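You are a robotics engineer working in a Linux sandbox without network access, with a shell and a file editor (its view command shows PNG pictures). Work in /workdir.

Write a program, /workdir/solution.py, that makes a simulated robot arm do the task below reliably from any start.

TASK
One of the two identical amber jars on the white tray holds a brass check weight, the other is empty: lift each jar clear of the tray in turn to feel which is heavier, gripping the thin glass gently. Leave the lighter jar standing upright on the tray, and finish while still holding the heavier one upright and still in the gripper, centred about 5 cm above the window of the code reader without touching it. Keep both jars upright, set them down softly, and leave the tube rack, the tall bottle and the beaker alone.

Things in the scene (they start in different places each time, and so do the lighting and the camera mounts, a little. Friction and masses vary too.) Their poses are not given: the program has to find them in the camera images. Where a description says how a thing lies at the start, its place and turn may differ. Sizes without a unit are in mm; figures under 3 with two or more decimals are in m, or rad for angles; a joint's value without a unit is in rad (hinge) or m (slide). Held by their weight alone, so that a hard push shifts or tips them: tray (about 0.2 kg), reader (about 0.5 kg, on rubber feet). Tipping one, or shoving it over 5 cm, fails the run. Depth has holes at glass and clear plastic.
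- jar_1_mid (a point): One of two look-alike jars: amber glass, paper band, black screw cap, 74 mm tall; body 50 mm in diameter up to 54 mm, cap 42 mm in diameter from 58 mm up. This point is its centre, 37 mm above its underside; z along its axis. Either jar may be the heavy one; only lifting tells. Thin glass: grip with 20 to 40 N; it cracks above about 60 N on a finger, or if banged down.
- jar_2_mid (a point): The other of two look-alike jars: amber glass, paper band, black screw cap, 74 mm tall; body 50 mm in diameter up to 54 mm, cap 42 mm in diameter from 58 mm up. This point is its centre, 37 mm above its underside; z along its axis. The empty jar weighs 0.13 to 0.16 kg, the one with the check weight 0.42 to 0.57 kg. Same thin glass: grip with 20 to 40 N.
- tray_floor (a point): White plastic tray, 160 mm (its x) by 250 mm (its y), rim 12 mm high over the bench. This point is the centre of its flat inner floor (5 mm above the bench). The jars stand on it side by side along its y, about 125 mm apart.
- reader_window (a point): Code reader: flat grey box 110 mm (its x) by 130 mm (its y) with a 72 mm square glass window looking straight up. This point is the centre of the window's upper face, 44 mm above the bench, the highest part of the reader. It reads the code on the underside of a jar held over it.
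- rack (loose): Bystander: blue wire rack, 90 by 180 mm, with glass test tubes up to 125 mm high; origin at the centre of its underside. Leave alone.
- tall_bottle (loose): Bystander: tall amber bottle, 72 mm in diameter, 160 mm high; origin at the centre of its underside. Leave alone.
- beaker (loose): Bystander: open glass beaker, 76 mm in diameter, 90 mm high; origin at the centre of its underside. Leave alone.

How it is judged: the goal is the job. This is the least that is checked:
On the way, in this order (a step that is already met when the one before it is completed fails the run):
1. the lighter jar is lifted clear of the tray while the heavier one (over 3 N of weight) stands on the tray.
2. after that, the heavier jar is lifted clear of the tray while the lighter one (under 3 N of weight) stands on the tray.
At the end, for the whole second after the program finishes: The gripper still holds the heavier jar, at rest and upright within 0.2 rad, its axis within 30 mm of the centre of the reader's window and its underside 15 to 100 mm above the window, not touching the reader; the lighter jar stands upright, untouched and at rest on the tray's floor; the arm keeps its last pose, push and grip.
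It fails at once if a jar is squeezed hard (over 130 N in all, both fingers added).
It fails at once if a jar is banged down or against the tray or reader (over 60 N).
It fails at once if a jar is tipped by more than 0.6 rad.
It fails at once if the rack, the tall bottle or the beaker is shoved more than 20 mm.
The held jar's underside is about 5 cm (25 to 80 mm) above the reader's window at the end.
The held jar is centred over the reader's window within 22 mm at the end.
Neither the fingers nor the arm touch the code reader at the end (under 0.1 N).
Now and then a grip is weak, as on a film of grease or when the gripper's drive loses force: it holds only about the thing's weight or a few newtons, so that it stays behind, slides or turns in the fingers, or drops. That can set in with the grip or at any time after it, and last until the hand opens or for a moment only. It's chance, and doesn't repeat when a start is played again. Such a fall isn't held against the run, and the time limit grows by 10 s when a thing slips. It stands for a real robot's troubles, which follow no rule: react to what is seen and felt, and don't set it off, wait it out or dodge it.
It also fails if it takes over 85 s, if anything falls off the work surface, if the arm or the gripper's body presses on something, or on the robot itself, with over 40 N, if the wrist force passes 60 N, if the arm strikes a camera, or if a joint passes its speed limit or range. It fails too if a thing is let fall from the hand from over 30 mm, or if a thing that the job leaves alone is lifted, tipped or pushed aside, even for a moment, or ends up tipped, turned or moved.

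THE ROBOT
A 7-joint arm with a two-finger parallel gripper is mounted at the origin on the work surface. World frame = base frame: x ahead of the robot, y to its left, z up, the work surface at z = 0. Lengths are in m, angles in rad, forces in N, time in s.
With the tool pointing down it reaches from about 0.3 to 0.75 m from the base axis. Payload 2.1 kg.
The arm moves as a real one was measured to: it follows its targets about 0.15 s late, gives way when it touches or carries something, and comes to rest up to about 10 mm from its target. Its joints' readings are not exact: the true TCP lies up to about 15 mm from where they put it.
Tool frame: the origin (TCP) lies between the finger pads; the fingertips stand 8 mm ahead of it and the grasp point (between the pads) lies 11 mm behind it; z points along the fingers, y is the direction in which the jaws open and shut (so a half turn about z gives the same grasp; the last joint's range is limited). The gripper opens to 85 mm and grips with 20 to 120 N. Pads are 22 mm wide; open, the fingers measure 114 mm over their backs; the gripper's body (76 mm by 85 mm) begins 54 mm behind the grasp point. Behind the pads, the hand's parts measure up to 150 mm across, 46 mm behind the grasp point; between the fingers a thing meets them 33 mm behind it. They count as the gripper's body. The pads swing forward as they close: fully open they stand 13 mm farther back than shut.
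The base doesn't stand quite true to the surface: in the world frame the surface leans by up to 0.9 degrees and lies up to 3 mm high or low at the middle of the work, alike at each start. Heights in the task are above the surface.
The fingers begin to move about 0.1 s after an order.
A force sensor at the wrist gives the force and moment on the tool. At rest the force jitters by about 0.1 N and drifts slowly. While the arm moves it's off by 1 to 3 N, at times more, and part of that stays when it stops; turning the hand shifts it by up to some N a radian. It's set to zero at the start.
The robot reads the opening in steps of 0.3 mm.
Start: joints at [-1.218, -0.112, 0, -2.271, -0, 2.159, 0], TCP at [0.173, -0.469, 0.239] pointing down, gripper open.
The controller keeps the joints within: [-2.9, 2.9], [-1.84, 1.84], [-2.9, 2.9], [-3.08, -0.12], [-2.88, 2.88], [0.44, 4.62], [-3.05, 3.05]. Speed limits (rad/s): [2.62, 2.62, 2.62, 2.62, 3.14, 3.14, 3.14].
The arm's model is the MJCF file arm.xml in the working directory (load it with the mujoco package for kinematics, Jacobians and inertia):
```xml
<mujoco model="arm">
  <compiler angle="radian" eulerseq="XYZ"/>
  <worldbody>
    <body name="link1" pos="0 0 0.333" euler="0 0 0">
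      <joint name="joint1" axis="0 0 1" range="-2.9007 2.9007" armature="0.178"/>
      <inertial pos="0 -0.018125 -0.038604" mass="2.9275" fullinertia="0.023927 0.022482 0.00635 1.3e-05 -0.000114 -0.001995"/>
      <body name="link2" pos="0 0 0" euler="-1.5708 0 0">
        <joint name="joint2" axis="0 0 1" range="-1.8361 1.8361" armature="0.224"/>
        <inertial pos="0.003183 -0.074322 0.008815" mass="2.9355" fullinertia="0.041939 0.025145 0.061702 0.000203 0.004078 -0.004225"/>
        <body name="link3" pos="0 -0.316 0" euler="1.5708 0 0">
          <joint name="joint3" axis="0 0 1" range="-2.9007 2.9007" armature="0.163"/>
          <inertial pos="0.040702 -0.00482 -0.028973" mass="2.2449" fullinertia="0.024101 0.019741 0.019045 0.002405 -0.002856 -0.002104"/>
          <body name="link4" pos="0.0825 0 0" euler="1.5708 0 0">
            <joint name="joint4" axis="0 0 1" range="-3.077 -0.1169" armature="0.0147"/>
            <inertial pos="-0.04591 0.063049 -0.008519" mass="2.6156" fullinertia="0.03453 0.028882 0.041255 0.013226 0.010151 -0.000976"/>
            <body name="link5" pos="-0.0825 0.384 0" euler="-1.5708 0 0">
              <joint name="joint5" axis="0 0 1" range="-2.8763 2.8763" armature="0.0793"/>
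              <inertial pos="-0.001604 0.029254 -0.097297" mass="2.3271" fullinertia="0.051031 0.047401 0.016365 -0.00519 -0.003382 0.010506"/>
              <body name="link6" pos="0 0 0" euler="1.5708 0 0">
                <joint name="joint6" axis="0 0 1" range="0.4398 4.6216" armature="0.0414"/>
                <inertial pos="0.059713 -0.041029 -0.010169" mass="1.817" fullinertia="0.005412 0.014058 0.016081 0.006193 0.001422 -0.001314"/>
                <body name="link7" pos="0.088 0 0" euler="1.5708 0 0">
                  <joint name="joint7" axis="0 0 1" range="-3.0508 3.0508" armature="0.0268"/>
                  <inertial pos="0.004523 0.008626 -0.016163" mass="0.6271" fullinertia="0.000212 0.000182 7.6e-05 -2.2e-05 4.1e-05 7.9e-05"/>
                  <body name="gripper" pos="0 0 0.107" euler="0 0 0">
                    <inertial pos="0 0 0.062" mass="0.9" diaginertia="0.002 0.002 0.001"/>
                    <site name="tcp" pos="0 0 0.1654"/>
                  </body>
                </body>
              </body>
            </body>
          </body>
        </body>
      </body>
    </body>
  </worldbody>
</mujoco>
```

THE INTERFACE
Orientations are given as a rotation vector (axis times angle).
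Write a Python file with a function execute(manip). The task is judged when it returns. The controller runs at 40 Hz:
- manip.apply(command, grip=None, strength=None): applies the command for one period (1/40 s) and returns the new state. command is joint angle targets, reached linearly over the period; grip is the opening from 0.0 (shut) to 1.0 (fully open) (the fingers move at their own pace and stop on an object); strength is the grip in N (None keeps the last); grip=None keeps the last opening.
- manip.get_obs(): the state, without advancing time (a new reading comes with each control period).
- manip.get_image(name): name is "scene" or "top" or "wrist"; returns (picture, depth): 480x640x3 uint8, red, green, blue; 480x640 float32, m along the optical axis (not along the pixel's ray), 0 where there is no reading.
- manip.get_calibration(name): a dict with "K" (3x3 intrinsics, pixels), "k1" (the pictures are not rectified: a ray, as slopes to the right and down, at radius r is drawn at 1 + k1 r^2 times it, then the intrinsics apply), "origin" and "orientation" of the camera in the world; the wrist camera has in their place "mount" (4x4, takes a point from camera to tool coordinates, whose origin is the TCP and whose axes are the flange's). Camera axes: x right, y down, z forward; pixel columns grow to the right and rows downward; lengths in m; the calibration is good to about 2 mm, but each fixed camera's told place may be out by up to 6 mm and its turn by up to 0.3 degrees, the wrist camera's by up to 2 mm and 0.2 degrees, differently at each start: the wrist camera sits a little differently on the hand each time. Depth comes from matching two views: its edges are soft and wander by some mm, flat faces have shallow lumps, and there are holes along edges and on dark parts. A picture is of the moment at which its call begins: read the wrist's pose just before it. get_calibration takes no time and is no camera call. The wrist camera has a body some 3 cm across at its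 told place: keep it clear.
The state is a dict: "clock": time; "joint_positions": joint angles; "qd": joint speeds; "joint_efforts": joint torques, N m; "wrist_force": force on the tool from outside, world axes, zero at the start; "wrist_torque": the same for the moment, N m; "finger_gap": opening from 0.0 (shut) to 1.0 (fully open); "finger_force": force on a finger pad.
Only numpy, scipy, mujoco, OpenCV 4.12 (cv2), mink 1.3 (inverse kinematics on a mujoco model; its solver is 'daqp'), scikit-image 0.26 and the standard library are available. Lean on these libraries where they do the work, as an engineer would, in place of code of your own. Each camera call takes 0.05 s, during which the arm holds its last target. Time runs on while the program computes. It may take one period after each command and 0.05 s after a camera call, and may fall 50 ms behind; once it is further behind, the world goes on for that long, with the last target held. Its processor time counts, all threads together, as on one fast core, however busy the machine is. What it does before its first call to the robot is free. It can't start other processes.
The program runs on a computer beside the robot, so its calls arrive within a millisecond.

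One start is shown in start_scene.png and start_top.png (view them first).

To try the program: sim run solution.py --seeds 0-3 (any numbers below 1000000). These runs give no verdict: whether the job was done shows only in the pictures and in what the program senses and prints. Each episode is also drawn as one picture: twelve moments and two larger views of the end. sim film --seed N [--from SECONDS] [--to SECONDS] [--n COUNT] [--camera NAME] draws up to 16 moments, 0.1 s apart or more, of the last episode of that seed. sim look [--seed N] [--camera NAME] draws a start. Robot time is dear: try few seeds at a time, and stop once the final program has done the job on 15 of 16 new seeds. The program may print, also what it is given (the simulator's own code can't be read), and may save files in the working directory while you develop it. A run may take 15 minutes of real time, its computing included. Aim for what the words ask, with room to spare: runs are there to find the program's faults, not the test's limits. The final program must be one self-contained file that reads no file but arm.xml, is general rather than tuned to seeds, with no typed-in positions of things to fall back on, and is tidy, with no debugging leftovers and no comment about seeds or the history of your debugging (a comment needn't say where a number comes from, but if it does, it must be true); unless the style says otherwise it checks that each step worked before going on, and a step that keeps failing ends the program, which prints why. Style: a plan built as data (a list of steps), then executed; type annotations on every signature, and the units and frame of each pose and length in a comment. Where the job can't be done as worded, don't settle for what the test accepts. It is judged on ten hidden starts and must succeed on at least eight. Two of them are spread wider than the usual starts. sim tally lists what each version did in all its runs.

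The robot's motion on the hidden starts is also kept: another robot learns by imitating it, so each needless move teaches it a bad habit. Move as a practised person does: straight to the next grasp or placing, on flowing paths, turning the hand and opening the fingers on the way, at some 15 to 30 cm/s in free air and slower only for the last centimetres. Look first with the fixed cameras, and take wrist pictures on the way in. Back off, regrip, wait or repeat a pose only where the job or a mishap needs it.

```bash
cd /workdir; ls -la; sim --help; nproc; python -V
```

View /workdir/start_scene.png

View /workdir/start_top.png

```text
total 756
drwxr-xr-x  3 agent agent   4096 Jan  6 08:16 .
drwxr-xr-x 23 root  root    4096 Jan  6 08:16 ..
-rw-r--r--  1 agent agent   2520 Jan  1  1970 arm.xml
drwxr-xr-x  2 agent agent   4096 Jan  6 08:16 pics
-rw-r--r--  1 agent agent 389045 Jan  1  1970 start_scene.png
-rw-r--r--  1 agent agent 368092 Jan  1  1970 start_top.png
usage: sim [-h] {run,look,film,tally} ...

positional arguments:
  {run,look,film,tally}

options:
  -h, --help            show this help message and exit
4
Python 3.13.15
```

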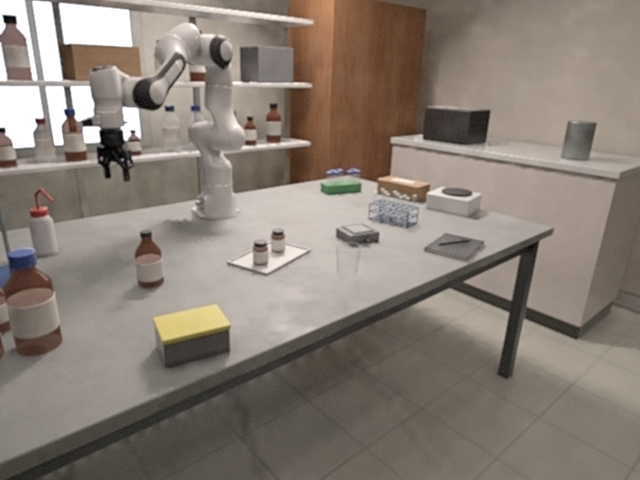

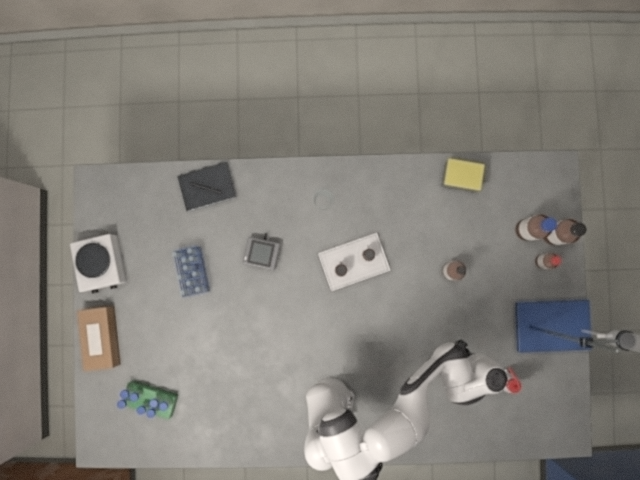

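```bash
cd /workdir; sim run --help; sim look --help; sim film --help; sim tally; ls pics
cat > cap.py <<'E'
import numpy as np, pickle, time, os
def execute(manip):
    d={'obs':manip.get_obs()}
    for n in ['top','scene','wrist']:
        d[n]=manip.get_image(n); d[n+'_cal']=manip.get_calibration(n)
    d['top2']=manip.get_image('top')
    os.makedirs('data',exist_ok=True)
    k=len([f for f in os.listdir('data') if f.startswith('s')])
    pickle.dump(d,open(f'data/s{k}_{int(time.time()*1000)%100000}.pkl','wb'))
    print(d['obs']); print([d[n+'_cal'] for n in ['top','scene','wrist']])
E
time sim run cap.py --seeds 0-0; ls data
```

```text
usage: sim run [-h] [--seeds SEEDS] [--film] program

positional arguments:
  program

options:
  -h, --help     show this help message and exit
  --seeds SEEDS
  --film
usage: sim look [-h] [--seed SEED] [--camera CAMERA]

options:
  -h, --help       show this help message and exit
  --seed SEED
  --camera CAMERA
usage: sim film [-h] [--seed SEED] [--from START] [--to STOP] [--n N]
                [--camera CAMERA]

options:
  -h, --help       show this help message and exit
  --seed SEED
  --from START
  --to STOP
  --n N
  --camera CAMERA
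no runs yet
seed 0: ran (1.5 s)
  peaks (forces smoothed over 0.04 s; joint_speed as a share of its limit): {'wrist_N': 0.05, 'joint_speed': 0.0}
  printed:
    {'clock': 0.0, 'joint_positions': array([-1.21802073e+00, -1.12049973e-01,  5.37801127e-05, -2.27189984e+00,
           -3.46645453e-07,  2.15899655e+00,  3.93109067e-05]), 'qd': array([-0.00201124, -0.00115441, -0.00131651, -0.00059486,  0.0009334 ,
            0.00315294,  0.00154705]), 'joint_efforts': array([ -0.15535667, -26.95504261,  -0.27385087,  22.99597466,
             0.65965951,   2.44503828,   0.06197271]), 'wrist_force': array([0., 0., 0.]), 'wrist_torque': array([-0.00189183, -0.0012237 , -0.00284561]), 'finger_force': 0.0, 'finger_gap': 1.0011709601873535}
    [{'K': array([[490.37212485,   0.        , 316.61930968],
           [  0.        , 490.37212485, 243.23194888],
           [  0.        ,   0.        ,   1.        ]]), 'k1': -0.06878890997755106, 'origin': array([0.4712401 , 0.01348151, 1.94626085]), 'orientation': array([-2.17951962,  2.19550365, -0.07696009])}, {'K': array([[453.16530587,   0.        , 311.23922516],
           [  0.        , 453.16530587, 234.50243636],
           [  0.        ,   0.        ,   1.        ]]), 'k1': -0.0135026535504548, 'origin': array([ 1.64415147, -0.91911247,  0.61694918]), 'orientation': array([-1.81367645, -0.81827001,  0.54666196])}, {'K': array([[369.87665064,   0.        , 312.34727237],
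           [  0.        , 369.87665064, 240.26971909],
           [  0.        ,   0.        ,   1.        ]]), 'k1': 0.014640512210703331, 'mount': array([[-5.12357921e-04,  9.49546971e-01,  3.13624436e-01,
            -8.18173216e-02],
           [-9.99999714e-01, -6.60886087e-04,  3.67269237e-04,
            -1.37837043e-02],
           [ 5.56009418e-04, -3.13624158e-01,  9.49547038e-01,
            -1.34500518e-01],
           [ 0.00000000e+00,  0.00000000e+00,  0.00000000e+00,
             1.00000000e+00]])}]
1 run
s0_75473.pkl

real	0m8.674s
user	0m0.025s
sys	0m0.009s
```

```bash
cd /workdir; mv data/s0_* data/seed0.pkl; sed -i '$d' cap.py; for s in 1 2 3 4 5 6 7; do sim run cap.py --seeds $s-$s | head -1; mv data/s[0-9]* data/seed$s.pkl; done; ls data pics
cat > v.py <<'E'
import pickle,cv2,numpy as np
ims=[]
for s in range(8):
    d=pickle.load(open(f'data/seed{s}.pkl','rb'))
    ims.append(d['top'][0][120:420,100:560,::-1])
cv2.imwrite('o1.png',np.vstack([np.hstack(ims[i:i+3] if i<6 else ims[6:]+[ims[0]*0]) for i in (0,3,6)]))
d=pickle.load(open(f'data/seed0.pkl','rb'))
r=[]
for n in ['top','scene','wrist']:
    im,dp=d[n]; v=dp[dp>0]; lo,hi=np.percentile(v,[2,60 if n!='wrist' else 98])
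    c=cv2.applyColorMap(np.uint8(np.clip((dp-lo)/(hi-lo),0,1)*255),cv2.COLORMAP_JET);c[dp==0]=0
    r.append(np.vstack([im[...,::-1],c]))
cv2.imwrite('o2.png',np.hstack(r))
E
python v.py
```

View /workdir/o1.png

View /workdir/o2.png

```text
seed 1: ran (1.5 s)
seed 2: ran (1.5 s)
seed 3: ran (1.5 s)
seed 4: ran (1.5 s)
seed 5: ran (1.5 s)
seed 6: ran (1.5 s)
seed 7: ran (1.5 s)
data:
seed0.pkl
seed1.pkl
seed2.pkl
seed3.pkl
seed4.pkl
seed5.pkl
seed6.pkl
seed7.pkl

pics:
```

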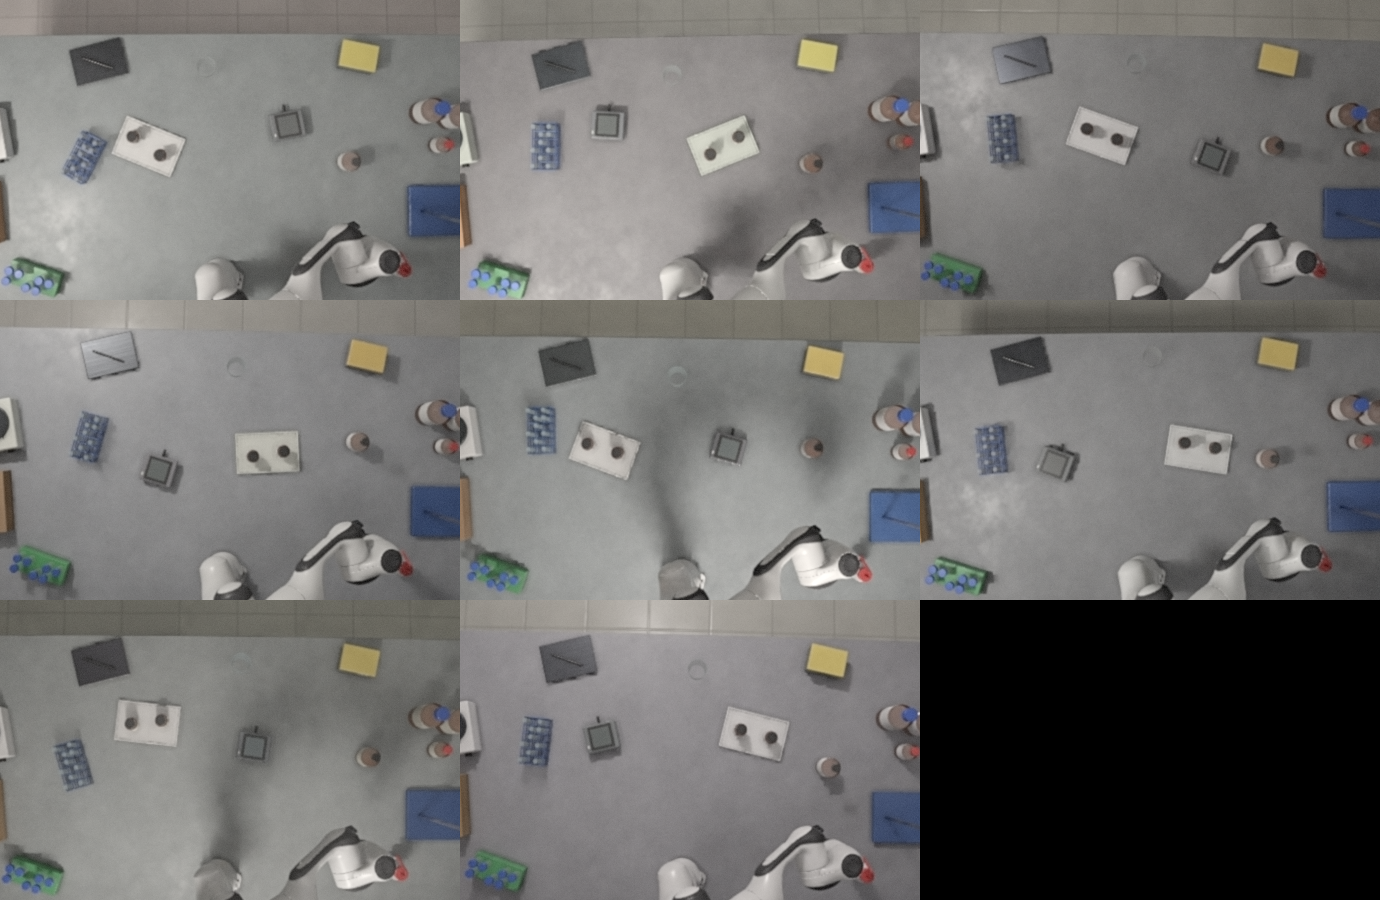

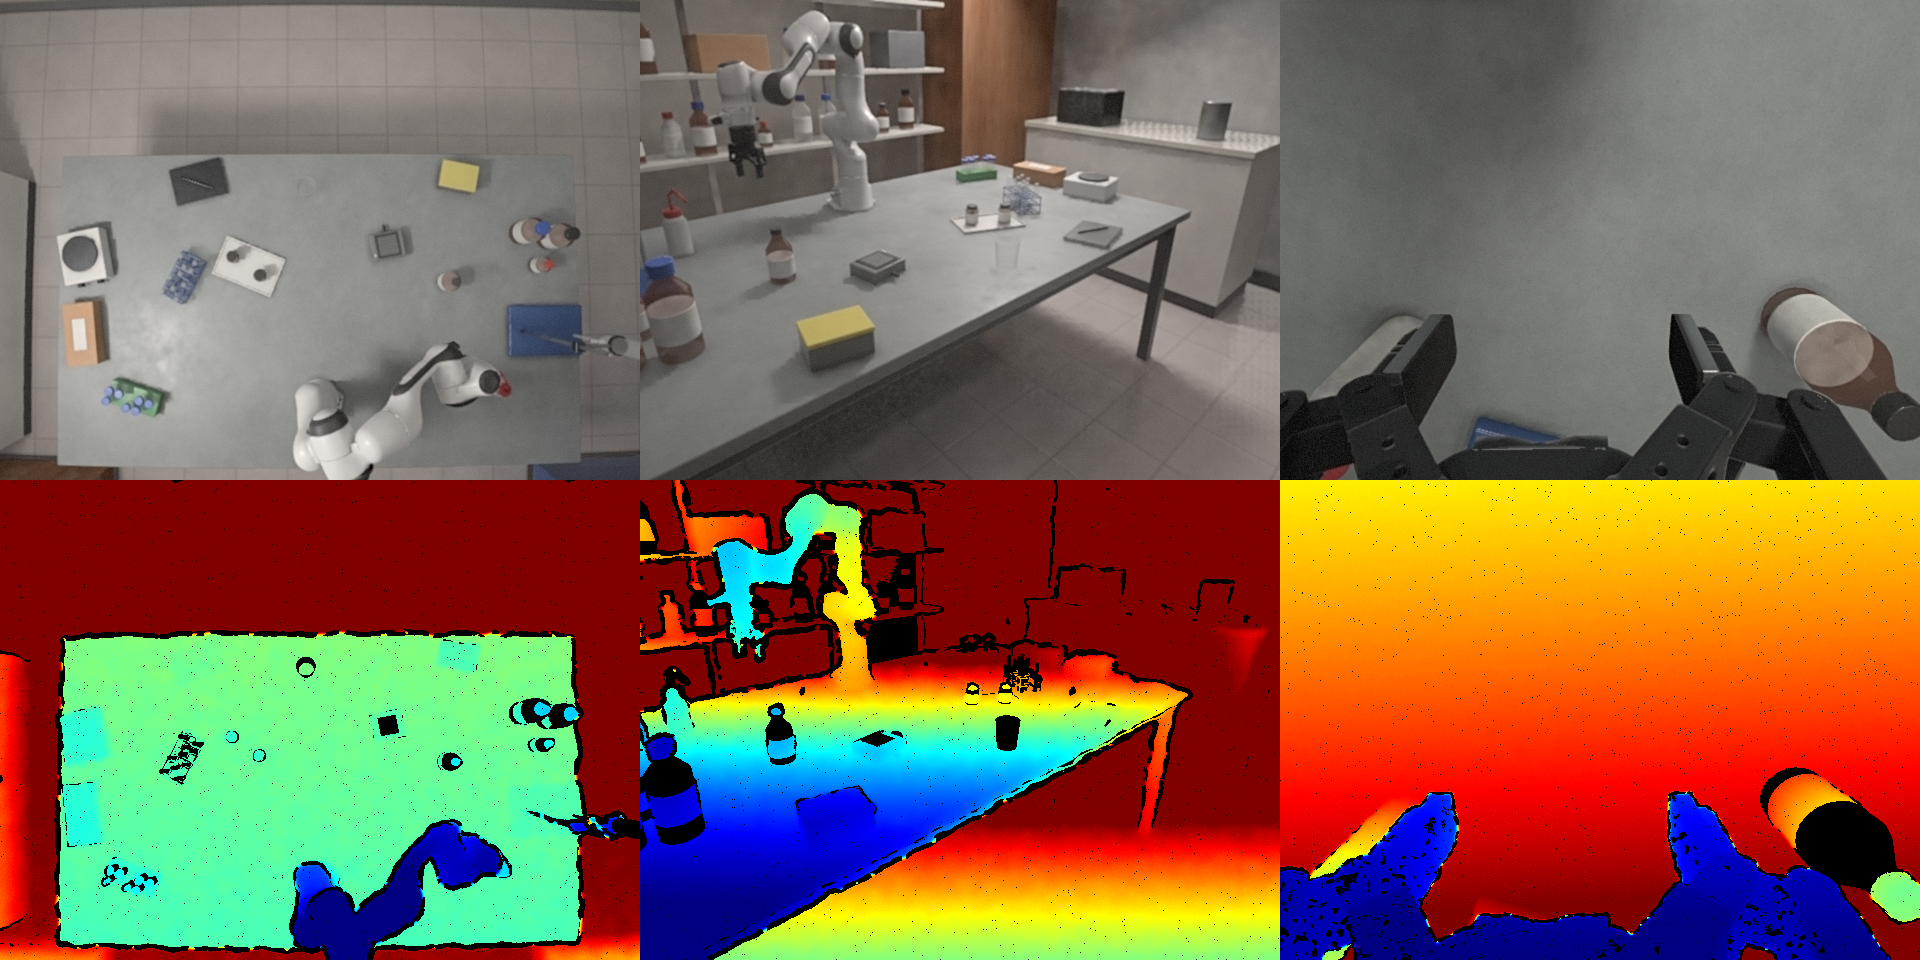

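```bash
cd /workdir; cat > v.py <<'E'
import pickle,cv2,numpy as np
from scipy.spatial.transform import Rotation as Rot
def cloud(dp,c):
    K=c['K'];v,u=np.mgrid[:480,:640];x=(u-K[0,2])/K[0,0];y=(v-K[1,2])/K[1,1]
    a,b=x,y
    for _ in range(5):
        f=1+c['k1']*(a*a+b*b);a,b=x/f,y/f
    return np.stack([a*dp,b*dp,dp],-1)@Rot.from_rotvec(c['orientation']).as_matrix().T+c['origin']
rows=[]
for s in range(8):
    d=pickle.load(open(f'data/seed{s}.pkl','rb'))
    im,dp=d['top'];P=cloud(dp,d['top_cal'])
    m=(dp>0)&(abs(P[...,2])<.03)&(P[...,0]>.2)&(P[...,0]<.85)&(abs(P[...,1])<.65)
    for t in(.02,.01,.006):
        A=np.c_[P[m][:,:2],np.ones(m.sum())];co=np.linalg.lstsq(A,P[m][:,2],rcond=None)[0]
        h=P[...,2]-P[...,:2]@co[:2]-co[2]; m&=abs(h)<t
    print(s,co,h[m].std(), np.std((d['top2'][1]-dp)[m&(d['top2'][1]>0)]))
    c=cv2.applyColorMap(np.uint8(np.clip((h+.01)/.1,0,1)*255),cv2.COLORMAP_JET);c[dp==0]=0
    if s<4: rows.append(cv2.resize(np.hstack([im[200:310,160:480,::-1],c[200:310,160:480]]),None,fx=3,fy=3,interpolation=cv2.INTER_NEAREST))
cv2.imwrite('o1.png',np.vstack(rows))
E
python v.py
```

View /workdir/o1.png

```text
0 [ 0.00729506  0.00054481 -0.00754697] 0.003284045349967456 0.0069017406
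1 [ 0.00728611  0.005392   -0.01578767] 0.0033072215454531895 0.0070758862
2 [ 0.00895793  0.00176181 -0.00520698] 0.003308828263347071 0.0070507256
3 [ 0.00619239 -0.00424556 -0.01036121] 0.0033026219468120645 0.0071027824
4 [ 0.00782781  0.00084003 -0.00797031] 0.0032825140010552256 0.0071269507
5 [ 0.00607012 -0.00022217 -0.00279682] 0.003284833945706886 0.0068952353
6 [ 0.00853298 -0.00349833 -0.01104898] 0.0033051479106628715 0.007045009
7 [ 0.01342029 -0.00210545 -0.00244355] 0.003285119403926185 0.006960269
```

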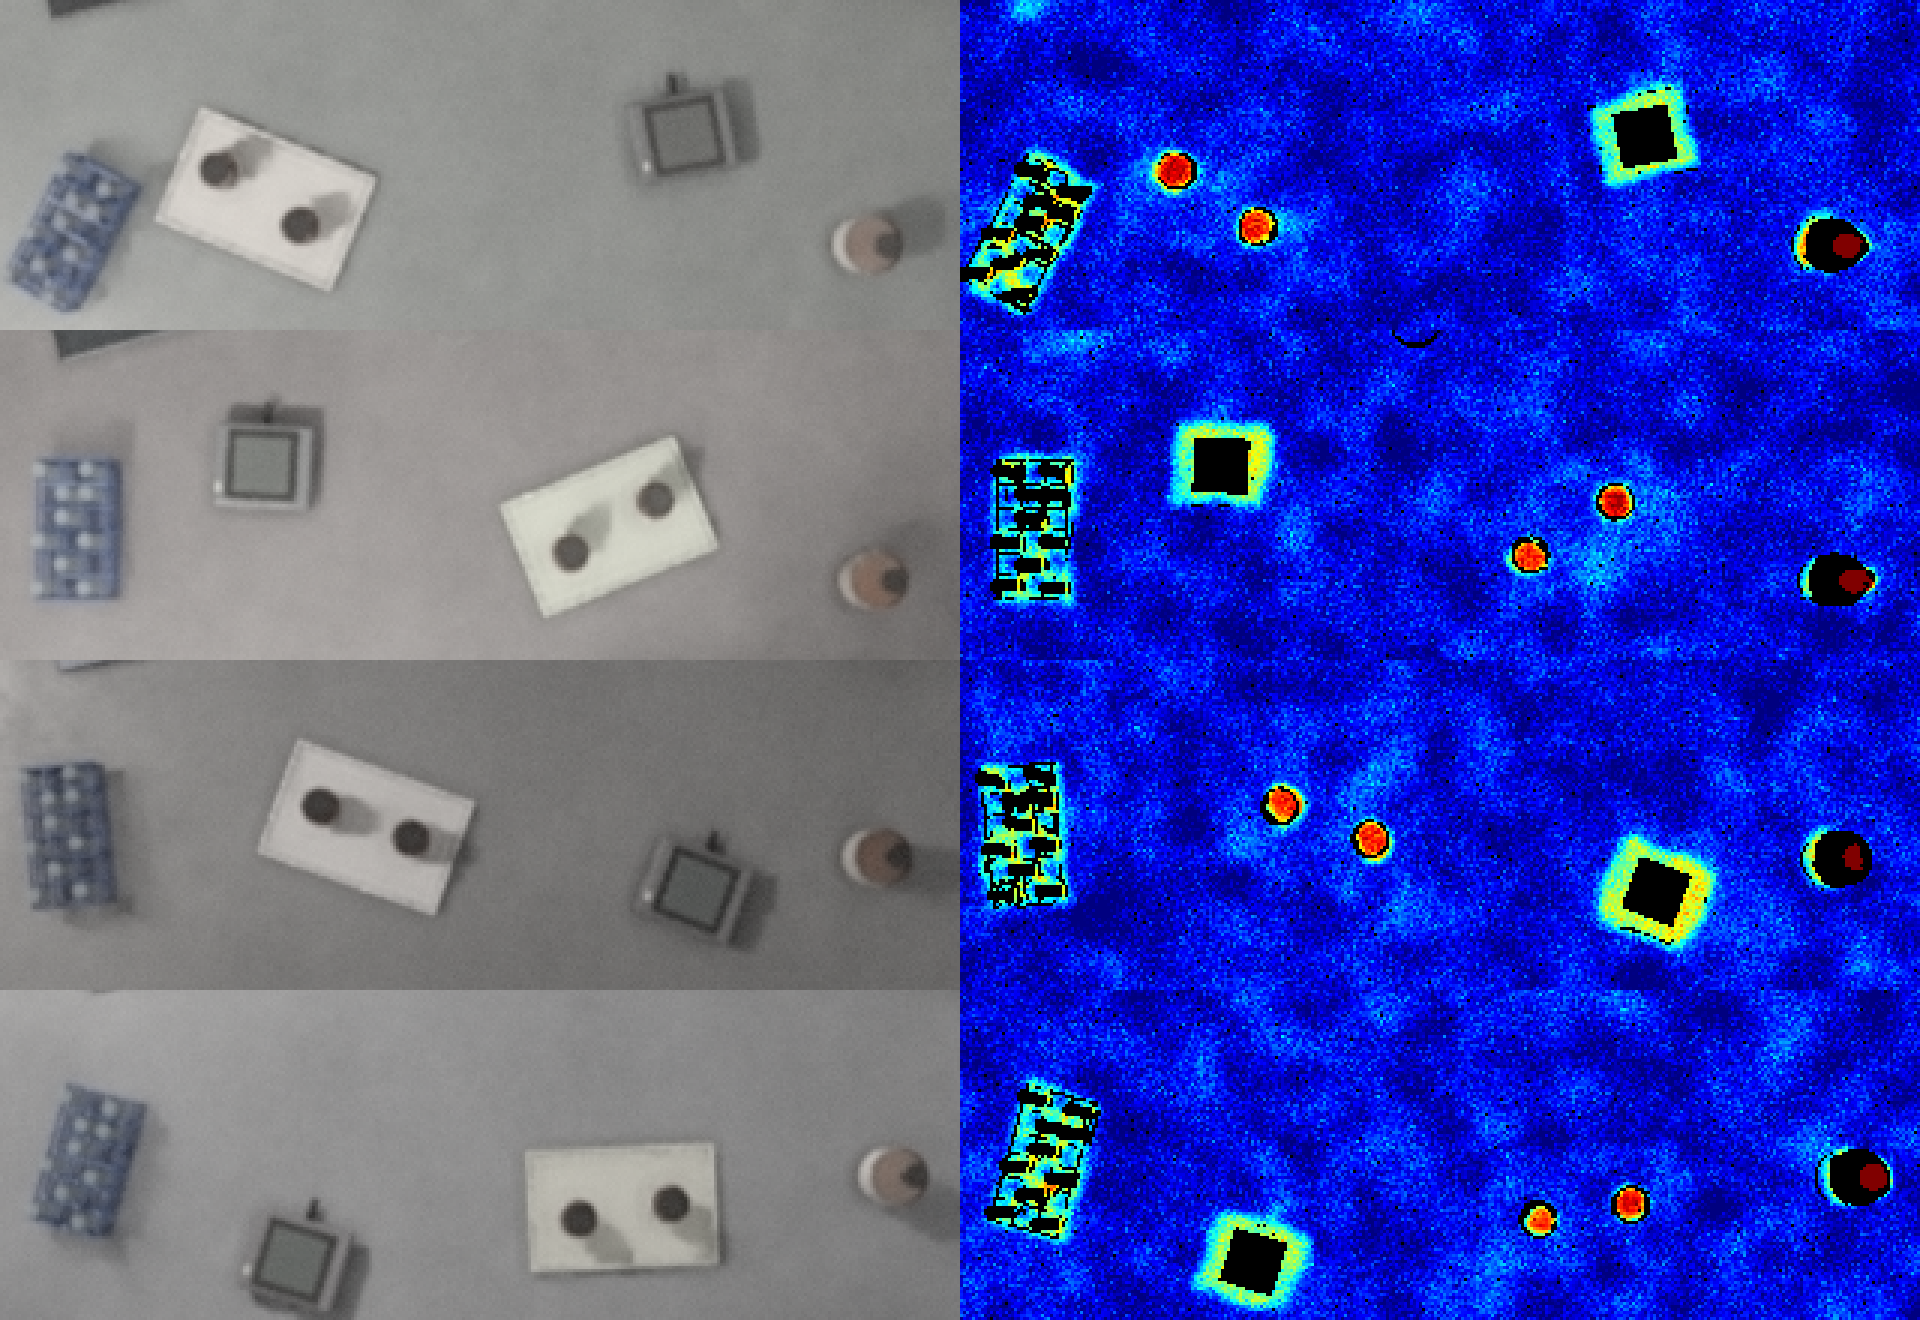

